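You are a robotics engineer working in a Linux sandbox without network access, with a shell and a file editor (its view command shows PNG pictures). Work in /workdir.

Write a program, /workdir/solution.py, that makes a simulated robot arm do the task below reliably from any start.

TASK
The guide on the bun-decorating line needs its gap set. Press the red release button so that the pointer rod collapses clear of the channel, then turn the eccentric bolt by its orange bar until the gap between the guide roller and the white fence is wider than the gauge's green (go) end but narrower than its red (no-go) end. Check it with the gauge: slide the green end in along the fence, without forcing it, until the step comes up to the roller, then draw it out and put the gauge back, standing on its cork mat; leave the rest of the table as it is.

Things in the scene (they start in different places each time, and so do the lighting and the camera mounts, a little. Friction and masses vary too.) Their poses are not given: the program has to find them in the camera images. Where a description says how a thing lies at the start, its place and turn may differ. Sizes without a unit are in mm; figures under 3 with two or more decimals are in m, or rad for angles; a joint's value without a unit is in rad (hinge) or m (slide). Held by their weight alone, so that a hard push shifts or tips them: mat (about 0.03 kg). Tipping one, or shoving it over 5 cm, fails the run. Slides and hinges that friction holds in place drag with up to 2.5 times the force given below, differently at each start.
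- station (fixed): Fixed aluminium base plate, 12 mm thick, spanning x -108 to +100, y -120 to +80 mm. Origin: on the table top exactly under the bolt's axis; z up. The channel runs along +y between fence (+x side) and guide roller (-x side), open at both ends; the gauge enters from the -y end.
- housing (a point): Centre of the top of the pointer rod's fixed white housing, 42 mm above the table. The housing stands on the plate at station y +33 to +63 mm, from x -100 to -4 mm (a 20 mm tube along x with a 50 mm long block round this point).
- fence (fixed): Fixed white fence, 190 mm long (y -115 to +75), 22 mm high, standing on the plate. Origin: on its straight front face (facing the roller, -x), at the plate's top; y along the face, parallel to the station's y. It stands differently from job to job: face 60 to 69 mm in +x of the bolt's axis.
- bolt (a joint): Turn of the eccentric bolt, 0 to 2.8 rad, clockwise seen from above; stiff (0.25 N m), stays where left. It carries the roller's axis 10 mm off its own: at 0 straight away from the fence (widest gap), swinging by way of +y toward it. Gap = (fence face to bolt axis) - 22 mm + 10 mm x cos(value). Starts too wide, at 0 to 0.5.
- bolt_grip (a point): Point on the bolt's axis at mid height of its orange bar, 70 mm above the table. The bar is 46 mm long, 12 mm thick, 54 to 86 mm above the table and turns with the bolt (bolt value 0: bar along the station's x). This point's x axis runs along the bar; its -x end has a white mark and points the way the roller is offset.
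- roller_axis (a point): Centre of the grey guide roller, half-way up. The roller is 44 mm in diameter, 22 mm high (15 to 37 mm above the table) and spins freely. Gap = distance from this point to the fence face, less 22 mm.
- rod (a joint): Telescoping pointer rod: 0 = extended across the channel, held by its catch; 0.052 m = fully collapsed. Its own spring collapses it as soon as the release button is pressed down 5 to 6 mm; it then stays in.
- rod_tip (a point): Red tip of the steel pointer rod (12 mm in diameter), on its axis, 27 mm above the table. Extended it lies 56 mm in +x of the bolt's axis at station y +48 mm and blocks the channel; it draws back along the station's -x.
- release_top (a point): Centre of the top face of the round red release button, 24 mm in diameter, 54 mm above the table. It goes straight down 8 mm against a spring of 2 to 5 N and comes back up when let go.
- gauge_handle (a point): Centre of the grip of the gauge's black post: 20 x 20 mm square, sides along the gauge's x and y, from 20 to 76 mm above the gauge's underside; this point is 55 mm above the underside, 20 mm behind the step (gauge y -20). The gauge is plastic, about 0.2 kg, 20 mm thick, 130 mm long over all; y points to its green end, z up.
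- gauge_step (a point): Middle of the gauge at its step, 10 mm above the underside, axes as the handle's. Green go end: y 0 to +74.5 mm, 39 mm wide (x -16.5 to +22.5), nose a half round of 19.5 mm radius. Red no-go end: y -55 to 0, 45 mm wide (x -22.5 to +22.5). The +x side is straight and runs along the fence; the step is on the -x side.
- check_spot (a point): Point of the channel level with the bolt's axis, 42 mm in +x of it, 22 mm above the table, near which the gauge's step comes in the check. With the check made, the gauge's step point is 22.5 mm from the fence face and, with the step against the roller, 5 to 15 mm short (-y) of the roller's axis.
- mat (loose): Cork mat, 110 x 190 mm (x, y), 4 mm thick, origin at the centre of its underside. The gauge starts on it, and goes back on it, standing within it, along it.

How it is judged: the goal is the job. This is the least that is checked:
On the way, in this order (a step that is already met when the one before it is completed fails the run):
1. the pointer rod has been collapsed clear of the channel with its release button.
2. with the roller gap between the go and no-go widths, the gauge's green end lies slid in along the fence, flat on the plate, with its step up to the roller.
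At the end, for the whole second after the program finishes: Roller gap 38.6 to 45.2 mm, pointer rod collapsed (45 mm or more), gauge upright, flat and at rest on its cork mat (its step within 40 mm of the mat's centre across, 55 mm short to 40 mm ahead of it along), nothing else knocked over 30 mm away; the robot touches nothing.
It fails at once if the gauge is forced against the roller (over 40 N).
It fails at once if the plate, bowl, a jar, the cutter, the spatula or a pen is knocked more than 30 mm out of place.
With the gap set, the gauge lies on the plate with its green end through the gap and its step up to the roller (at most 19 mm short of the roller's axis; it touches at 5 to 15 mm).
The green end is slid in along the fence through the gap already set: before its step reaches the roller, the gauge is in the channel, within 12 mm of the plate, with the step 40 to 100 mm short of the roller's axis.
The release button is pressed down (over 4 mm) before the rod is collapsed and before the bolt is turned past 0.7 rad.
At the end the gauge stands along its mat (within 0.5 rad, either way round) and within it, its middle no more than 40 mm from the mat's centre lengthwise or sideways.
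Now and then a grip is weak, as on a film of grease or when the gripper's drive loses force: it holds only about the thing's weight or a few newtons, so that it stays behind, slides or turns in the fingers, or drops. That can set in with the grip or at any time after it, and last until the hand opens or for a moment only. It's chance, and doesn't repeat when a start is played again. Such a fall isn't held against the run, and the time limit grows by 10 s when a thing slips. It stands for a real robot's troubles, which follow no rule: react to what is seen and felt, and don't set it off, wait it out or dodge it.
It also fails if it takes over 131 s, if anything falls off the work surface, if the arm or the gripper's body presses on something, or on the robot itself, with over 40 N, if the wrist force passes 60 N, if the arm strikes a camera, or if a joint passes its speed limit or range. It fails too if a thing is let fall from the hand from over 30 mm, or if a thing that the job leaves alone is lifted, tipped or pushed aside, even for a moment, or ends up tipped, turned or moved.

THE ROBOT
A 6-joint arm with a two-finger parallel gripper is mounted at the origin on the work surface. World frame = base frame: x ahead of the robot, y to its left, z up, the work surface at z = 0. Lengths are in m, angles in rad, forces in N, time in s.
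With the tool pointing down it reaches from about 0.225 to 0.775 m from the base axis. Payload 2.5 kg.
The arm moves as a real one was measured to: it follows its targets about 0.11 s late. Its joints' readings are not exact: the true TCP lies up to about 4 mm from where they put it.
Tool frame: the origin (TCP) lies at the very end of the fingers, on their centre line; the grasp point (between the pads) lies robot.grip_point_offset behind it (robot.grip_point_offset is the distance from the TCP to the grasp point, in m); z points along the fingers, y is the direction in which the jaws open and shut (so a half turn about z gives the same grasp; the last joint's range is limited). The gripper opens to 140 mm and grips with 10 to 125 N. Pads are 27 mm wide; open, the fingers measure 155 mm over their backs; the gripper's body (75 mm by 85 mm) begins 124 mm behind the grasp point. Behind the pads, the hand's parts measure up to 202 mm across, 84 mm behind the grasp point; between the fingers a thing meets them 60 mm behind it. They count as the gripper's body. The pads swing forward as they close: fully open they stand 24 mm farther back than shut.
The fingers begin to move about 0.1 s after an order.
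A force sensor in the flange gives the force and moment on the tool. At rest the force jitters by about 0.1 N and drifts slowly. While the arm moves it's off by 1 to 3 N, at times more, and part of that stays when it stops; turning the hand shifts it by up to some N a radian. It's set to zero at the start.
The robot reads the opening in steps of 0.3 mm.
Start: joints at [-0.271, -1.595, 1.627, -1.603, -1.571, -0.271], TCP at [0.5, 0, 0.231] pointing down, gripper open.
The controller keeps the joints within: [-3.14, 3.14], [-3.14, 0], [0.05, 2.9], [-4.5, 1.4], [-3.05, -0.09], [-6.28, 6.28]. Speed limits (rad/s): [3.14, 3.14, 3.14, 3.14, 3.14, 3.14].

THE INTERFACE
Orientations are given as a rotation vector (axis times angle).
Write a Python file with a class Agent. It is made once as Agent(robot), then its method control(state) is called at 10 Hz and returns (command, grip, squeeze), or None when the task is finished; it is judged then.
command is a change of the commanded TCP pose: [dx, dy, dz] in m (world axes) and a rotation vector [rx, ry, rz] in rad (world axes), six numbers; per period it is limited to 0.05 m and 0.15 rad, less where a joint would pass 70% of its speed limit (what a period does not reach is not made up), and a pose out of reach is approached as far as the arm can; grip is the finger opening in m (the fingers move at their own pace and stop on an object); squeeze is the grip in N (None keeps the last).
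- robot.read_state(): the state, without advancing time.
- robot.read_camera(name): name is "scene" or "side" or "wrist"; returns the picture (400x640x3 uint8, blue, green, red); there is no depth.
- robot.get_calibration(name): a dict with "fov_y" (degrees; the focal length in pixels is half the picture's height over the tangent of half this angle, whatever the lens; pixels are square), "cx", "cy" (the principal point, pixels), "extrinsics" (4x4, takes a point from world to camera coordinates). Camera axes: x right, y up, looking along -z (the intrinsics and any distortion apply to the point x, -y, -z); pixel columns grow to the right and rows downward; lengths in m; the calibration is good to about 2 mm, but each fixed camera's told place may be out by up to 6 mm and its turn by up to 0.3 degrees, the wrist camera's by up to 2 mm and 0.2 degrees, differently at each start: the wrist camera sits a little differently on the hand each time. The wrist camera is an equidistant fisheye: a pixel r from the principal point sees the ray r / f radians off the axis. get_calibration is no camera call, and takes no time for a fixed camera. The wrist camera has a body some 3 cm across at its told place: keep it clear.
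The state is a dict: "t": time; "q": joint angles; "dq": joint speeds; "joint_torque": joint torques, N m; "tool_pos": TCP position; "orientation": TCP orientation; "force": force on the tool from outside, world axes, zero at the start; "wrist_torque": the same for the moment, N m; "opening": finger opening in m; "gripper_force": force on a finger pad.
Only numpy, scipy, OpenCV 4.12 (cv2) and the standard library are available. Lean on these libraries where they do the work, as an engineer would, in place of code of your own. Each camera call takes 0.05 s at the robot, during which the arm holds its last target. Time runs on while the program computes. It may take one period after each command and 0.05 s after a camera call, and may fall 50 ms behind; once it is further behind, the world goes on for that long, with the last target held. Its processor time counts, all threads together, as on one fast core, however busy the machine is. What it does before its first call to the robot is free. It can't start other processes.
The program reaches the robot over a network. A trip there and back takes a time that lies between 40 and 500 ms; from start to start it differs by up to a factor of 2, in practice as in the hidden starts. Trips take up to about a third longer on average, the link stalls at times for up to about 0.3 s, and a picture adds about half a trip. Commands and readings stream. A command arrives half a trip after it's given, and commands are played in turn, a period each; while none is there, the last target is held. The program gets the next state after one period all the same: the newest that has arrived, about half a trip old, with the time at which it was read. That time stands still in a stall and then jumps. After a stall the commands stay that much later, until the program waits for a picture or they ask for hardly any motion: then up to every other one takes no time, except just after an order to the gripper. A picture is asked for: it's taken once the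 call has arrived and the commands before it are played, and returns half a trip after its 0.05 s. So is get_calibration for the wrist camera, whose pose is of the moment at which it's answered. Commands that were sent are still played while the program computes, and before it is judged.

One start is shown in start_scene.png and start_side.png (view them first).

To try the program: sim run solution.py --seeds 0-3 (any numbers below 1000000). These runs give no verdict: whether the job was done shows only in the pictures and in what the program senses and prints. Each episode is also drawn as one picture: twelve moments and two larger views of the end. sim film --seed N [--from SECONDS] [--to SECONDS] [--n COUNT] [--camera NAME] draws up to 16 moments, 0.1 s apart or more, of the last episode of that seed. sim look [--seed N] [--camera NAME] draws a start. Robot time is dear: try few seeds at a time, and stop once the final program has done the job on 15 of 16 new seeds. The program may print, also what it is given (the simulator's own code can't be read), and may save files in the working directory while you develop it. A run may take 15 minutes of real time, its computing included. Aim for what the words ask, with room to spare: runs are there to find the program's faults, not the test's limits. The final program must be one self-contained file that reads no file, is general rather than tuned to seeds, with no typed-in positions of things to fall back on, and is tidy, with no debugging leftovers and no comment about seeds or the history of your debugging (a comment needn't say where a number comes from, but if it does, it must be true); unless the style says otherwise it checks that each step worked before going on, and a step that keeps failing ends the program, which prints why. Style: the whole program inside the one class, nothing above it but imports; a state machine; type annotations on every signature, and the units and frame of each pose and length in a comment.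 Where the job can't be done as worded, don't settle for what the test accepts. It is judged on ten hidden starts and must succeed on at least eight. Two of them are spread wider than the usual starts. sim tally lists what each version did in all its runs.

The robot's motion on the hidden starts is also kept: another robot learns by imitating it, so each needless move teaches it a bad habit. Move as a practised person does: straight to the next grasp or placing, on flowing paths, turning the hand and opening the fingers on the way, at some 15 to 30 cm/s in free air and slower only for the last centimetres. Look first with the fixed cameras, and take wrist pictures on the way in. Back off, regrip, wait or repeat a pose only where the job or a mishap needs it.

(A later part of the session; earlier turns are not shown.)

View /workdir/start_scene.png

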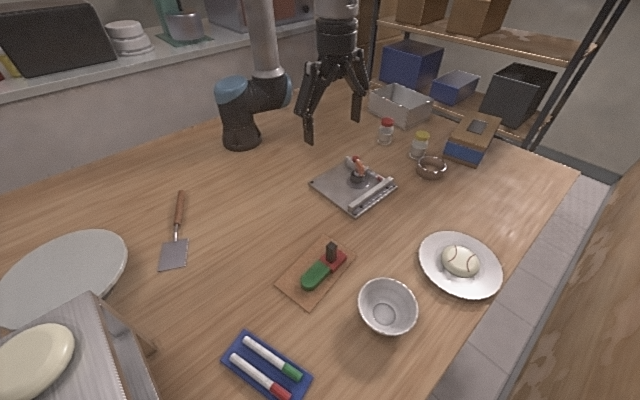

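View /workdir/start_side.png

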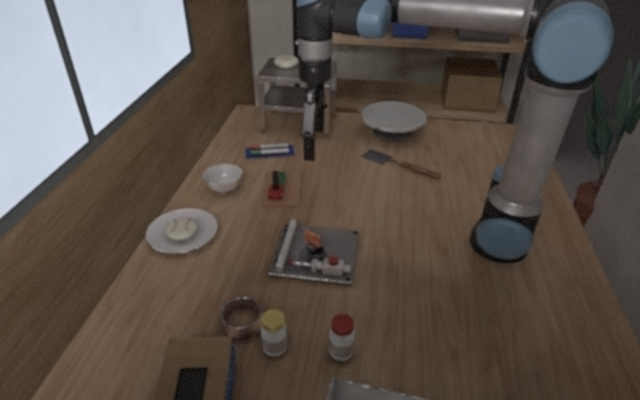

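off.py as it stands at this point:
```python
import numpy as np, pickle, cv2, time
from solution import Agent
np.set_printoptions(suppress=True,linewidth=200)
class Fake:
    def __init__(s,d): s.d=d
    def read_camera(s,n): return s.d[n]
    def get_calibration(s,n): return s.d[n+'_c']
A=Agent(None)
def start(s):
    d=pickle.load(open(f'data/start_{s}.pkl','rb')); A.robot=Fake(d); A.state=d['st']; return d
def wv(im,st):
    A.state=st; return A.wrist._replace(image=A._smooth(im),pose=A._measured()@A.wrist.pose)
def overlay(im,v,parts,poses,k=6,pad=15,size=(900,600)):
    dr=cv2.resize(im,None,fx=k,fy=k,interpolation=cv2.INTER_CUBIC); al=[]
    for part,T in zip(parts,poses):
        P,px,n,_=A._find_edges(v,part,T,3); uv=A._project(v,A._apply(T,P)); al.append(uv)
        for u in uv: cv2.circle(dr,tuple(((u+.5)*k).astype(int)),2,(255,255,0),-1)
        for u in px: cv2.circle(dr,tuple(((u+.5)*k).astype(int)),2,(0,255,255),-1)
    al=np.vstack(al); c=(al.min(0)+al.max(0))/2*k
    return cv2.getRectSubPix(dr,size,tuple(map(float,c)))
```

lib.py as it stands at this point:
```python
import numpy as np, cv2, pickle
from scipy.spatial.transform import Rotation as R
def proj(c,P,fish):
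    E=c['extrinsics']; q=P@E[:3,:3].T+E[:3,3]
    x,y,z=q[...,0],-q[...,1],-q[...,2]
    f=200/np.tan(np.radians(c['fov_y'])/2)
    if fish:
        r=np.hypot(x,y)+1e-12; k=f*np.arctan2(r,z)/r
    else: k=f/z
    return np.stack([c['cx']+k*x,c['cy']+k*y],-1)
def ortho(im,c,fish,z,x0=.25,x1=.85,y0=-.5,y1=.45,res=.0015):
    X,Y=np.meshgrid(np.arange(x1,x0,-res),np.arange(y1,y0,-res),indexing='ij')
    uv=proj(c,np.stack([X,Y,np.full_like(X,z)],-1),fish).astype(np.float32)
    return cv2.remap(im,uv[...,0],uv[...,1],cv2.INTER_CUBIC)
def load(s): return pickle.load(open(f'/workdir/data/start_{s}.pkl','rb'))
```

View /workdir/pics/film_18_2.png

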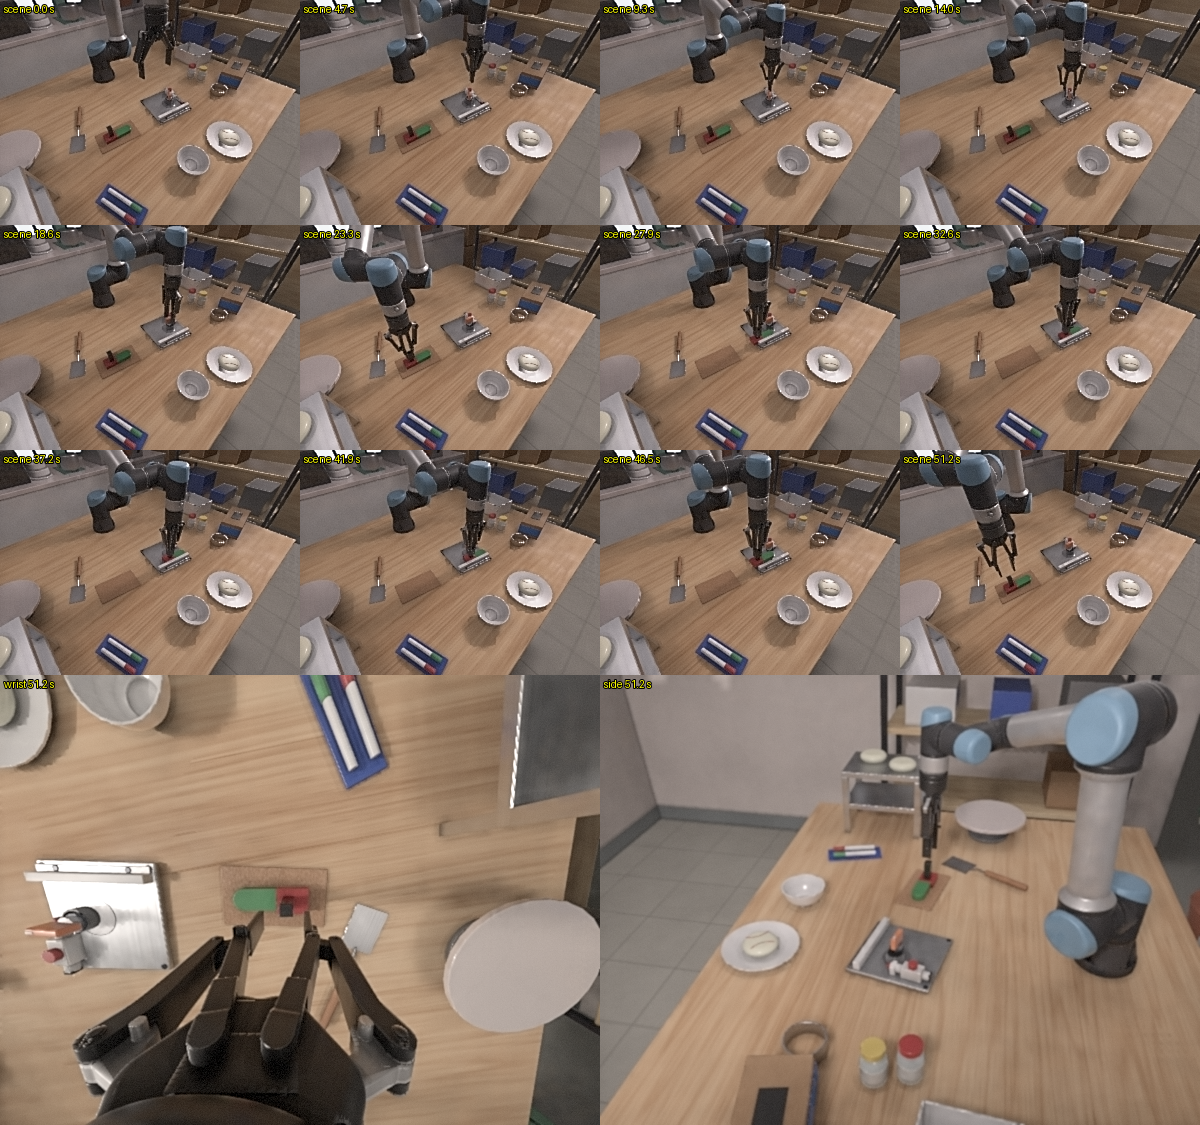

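```bash
cd /workdir; python3 - <<'E'
import pickle,cv2,numpy as np
D=pickle.load(open('data/a_2.pkl','rb')); P=D['pics']
c=lambda i:cv2.resize(P[i]['im'][90:320,110:440],None,fx=3,fy=3,interpolation=cv2.INTER_CUBIC)
cv2.imwrite('m.png',np.vstack([np.hstack([c(4),c(5)]),np.hstack([c(7),c(8)])]))
E
```

View /workdir/m.png

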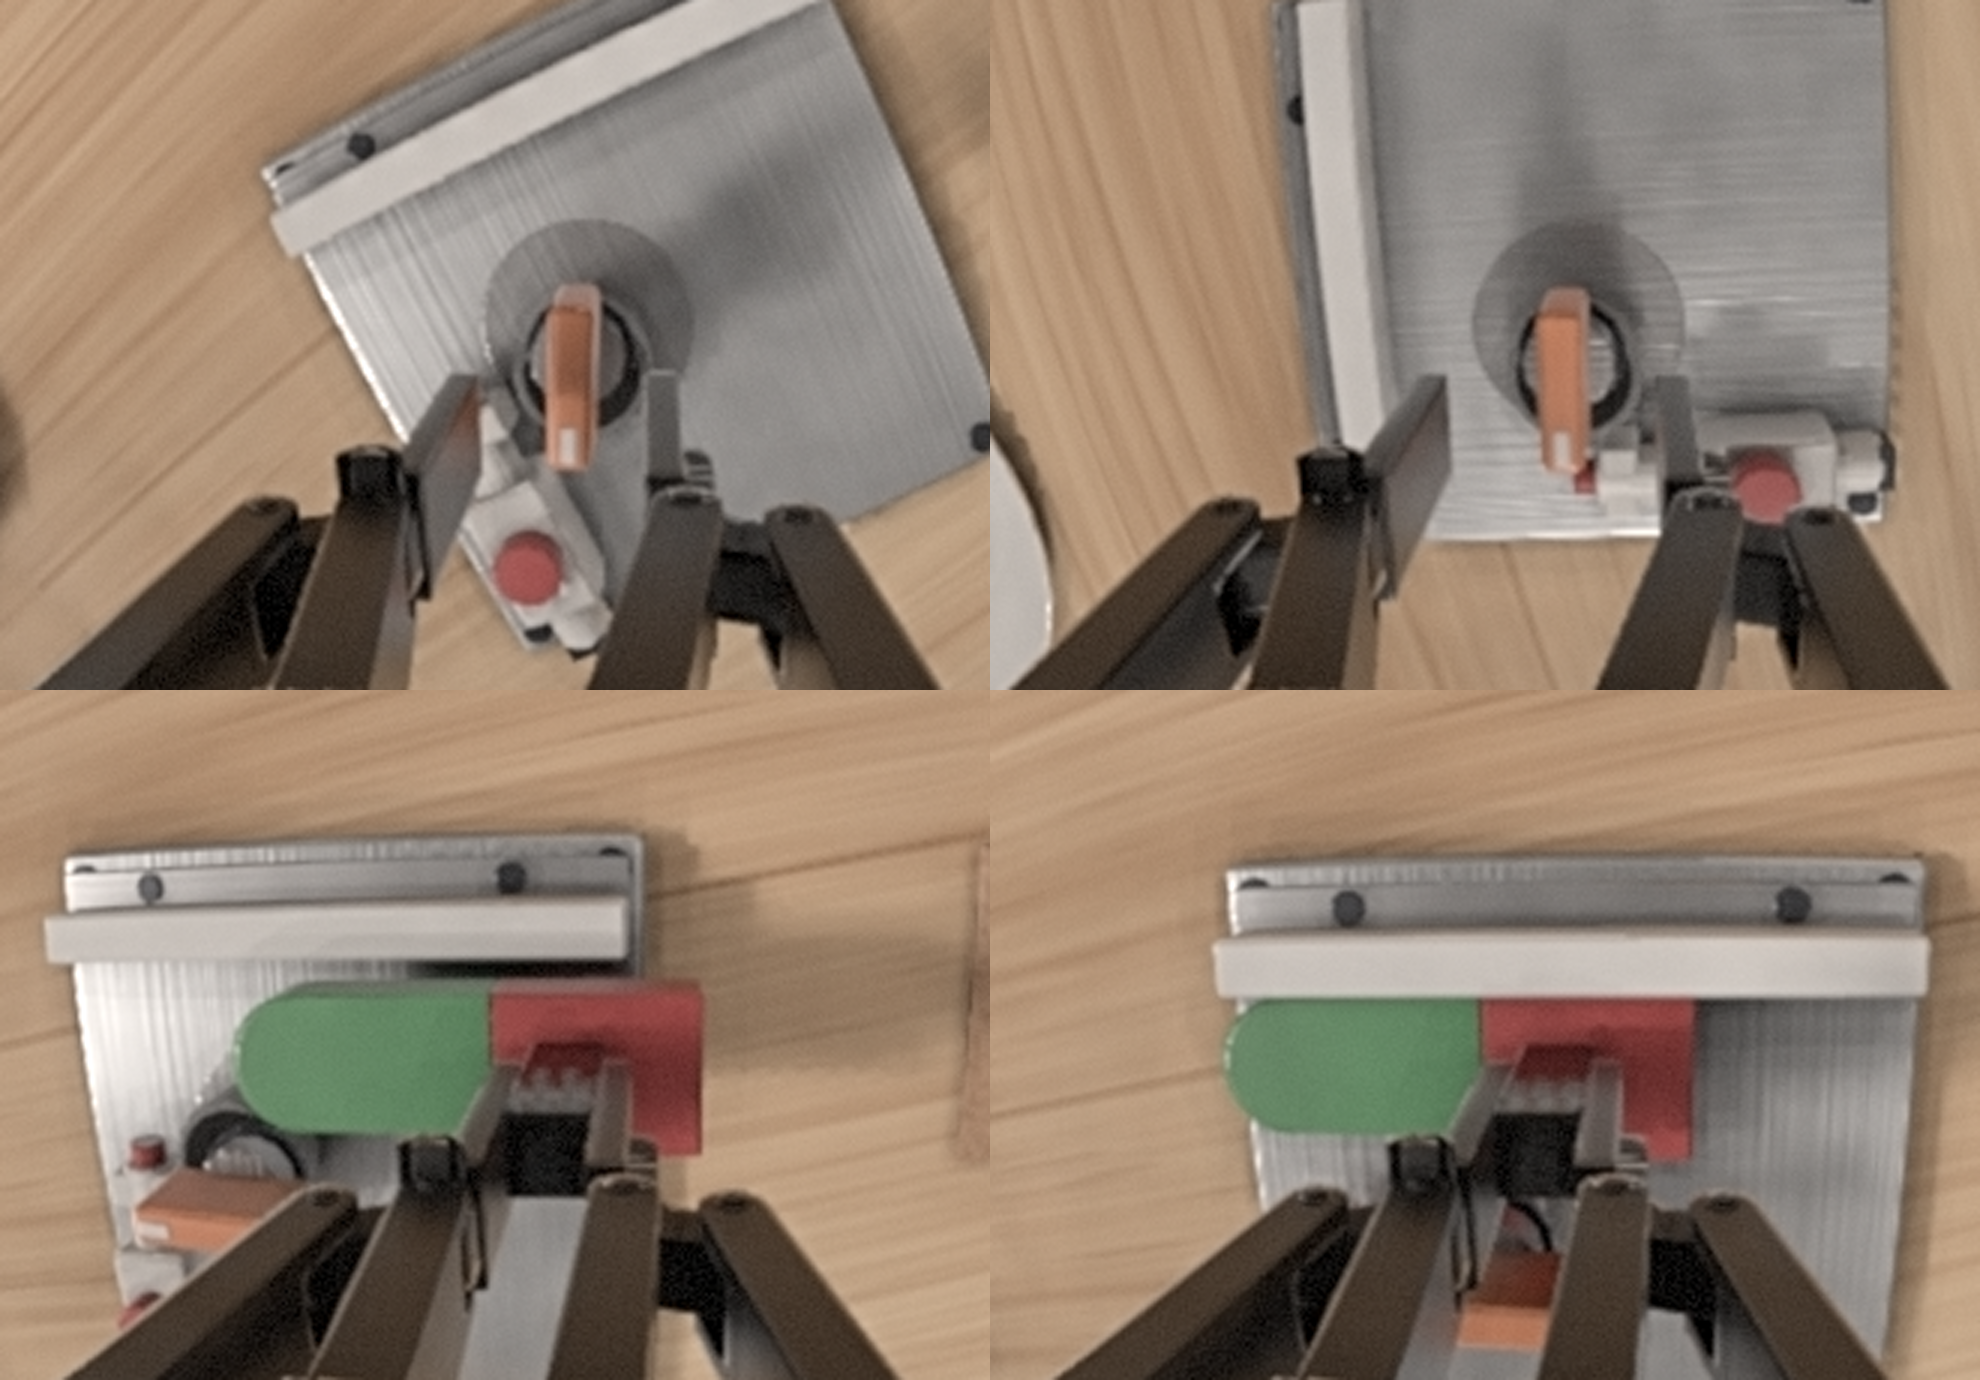

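```bash
cd /workdir; cat > matdev.py <<'E'
from off import *
import io,contextlib
def cases():
    out=[]
    for s in (0,1,10):
        start(s); next(A._survey()); p=pickle.load(open(f'data/close_{s}.pkl','rb'))['pics'][4]; out.append((wv(p[1],p[2]),A.gauge.copy()))
    for s in (2,3,4,5,6,7,8,9,11):
        d=start(s); next(A._survey()); out.append((wv(d['wrist'],d['st']),A.gauge.copy()))
    return out
with contextlib.redirect_stdout(io.StringIO()): C=cases()
pickle.dump([(tuple(v),g) for v,g in C],open('data/matcases.pkl','wb'))
o=[]
for v,g in C:
    x,y=np.mgrid[-.12:.12:.001,-.15:.17:.001]
    im=A._sample(v.image,A._project(v,A._apply(g,np.dstack([x,y,0*x]))))
    L=np.log(im+4); c=np.dstack([(L[...,2]-L[...,1]-.25)*1500+128,(L[...,1]-L[...,0]-.22)*1500+128]); 
    o.append(np.hstack([im,np.dstack([c[...,0]]*3),np.dstack([c[...,1]]*3)]))
cv2.imwrite('m.png',np.clip(np.vstack([np.hstack(o[i:i+2]) for i in range(0,12,2)]),0,255).astype(np.uint8))
E
python3 matdev.py
```

View /workdir/m.png

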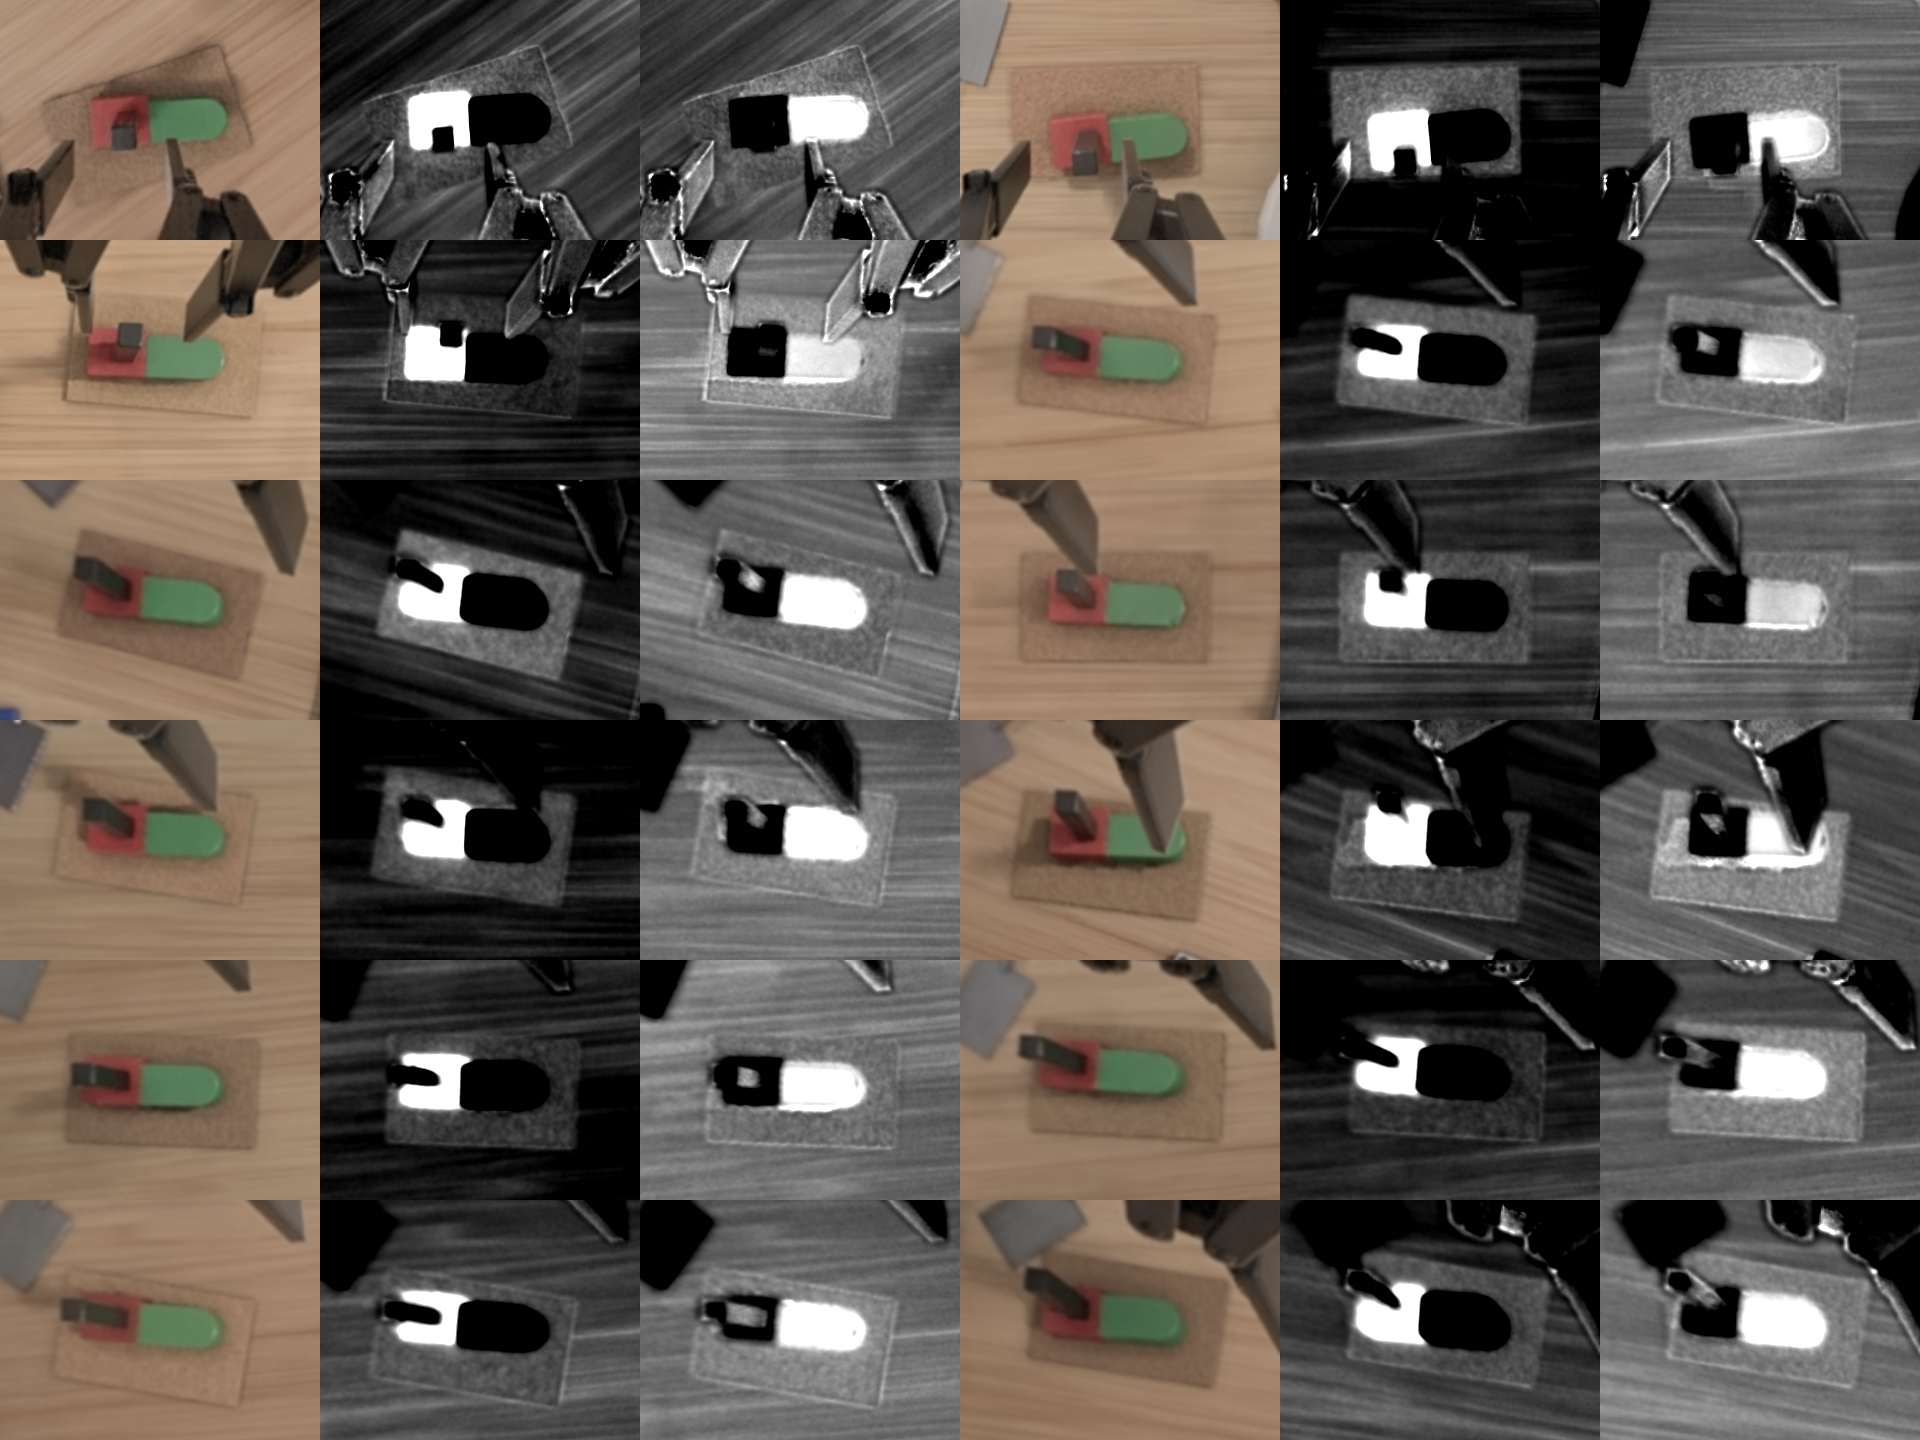

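```bash
cd /workdir; python3 - <<'E'
from lib import *
d=load(6); rows=[]
for z in (.045,.06,.075):
    o=[ortho(d[n],d[n+'_c'],n=='wrist',z,x0=.2,x1=.9,y0=-.75,y1=.3,res=.0012).mean(2) for n in ('scene','side')]
    rows.append(np.dstack([o[0],o[1],o[1]]).astype(np.uint8))
cv2.imwrite('m.png',np.vstack(rows))
E
```

View /workdir/m.png

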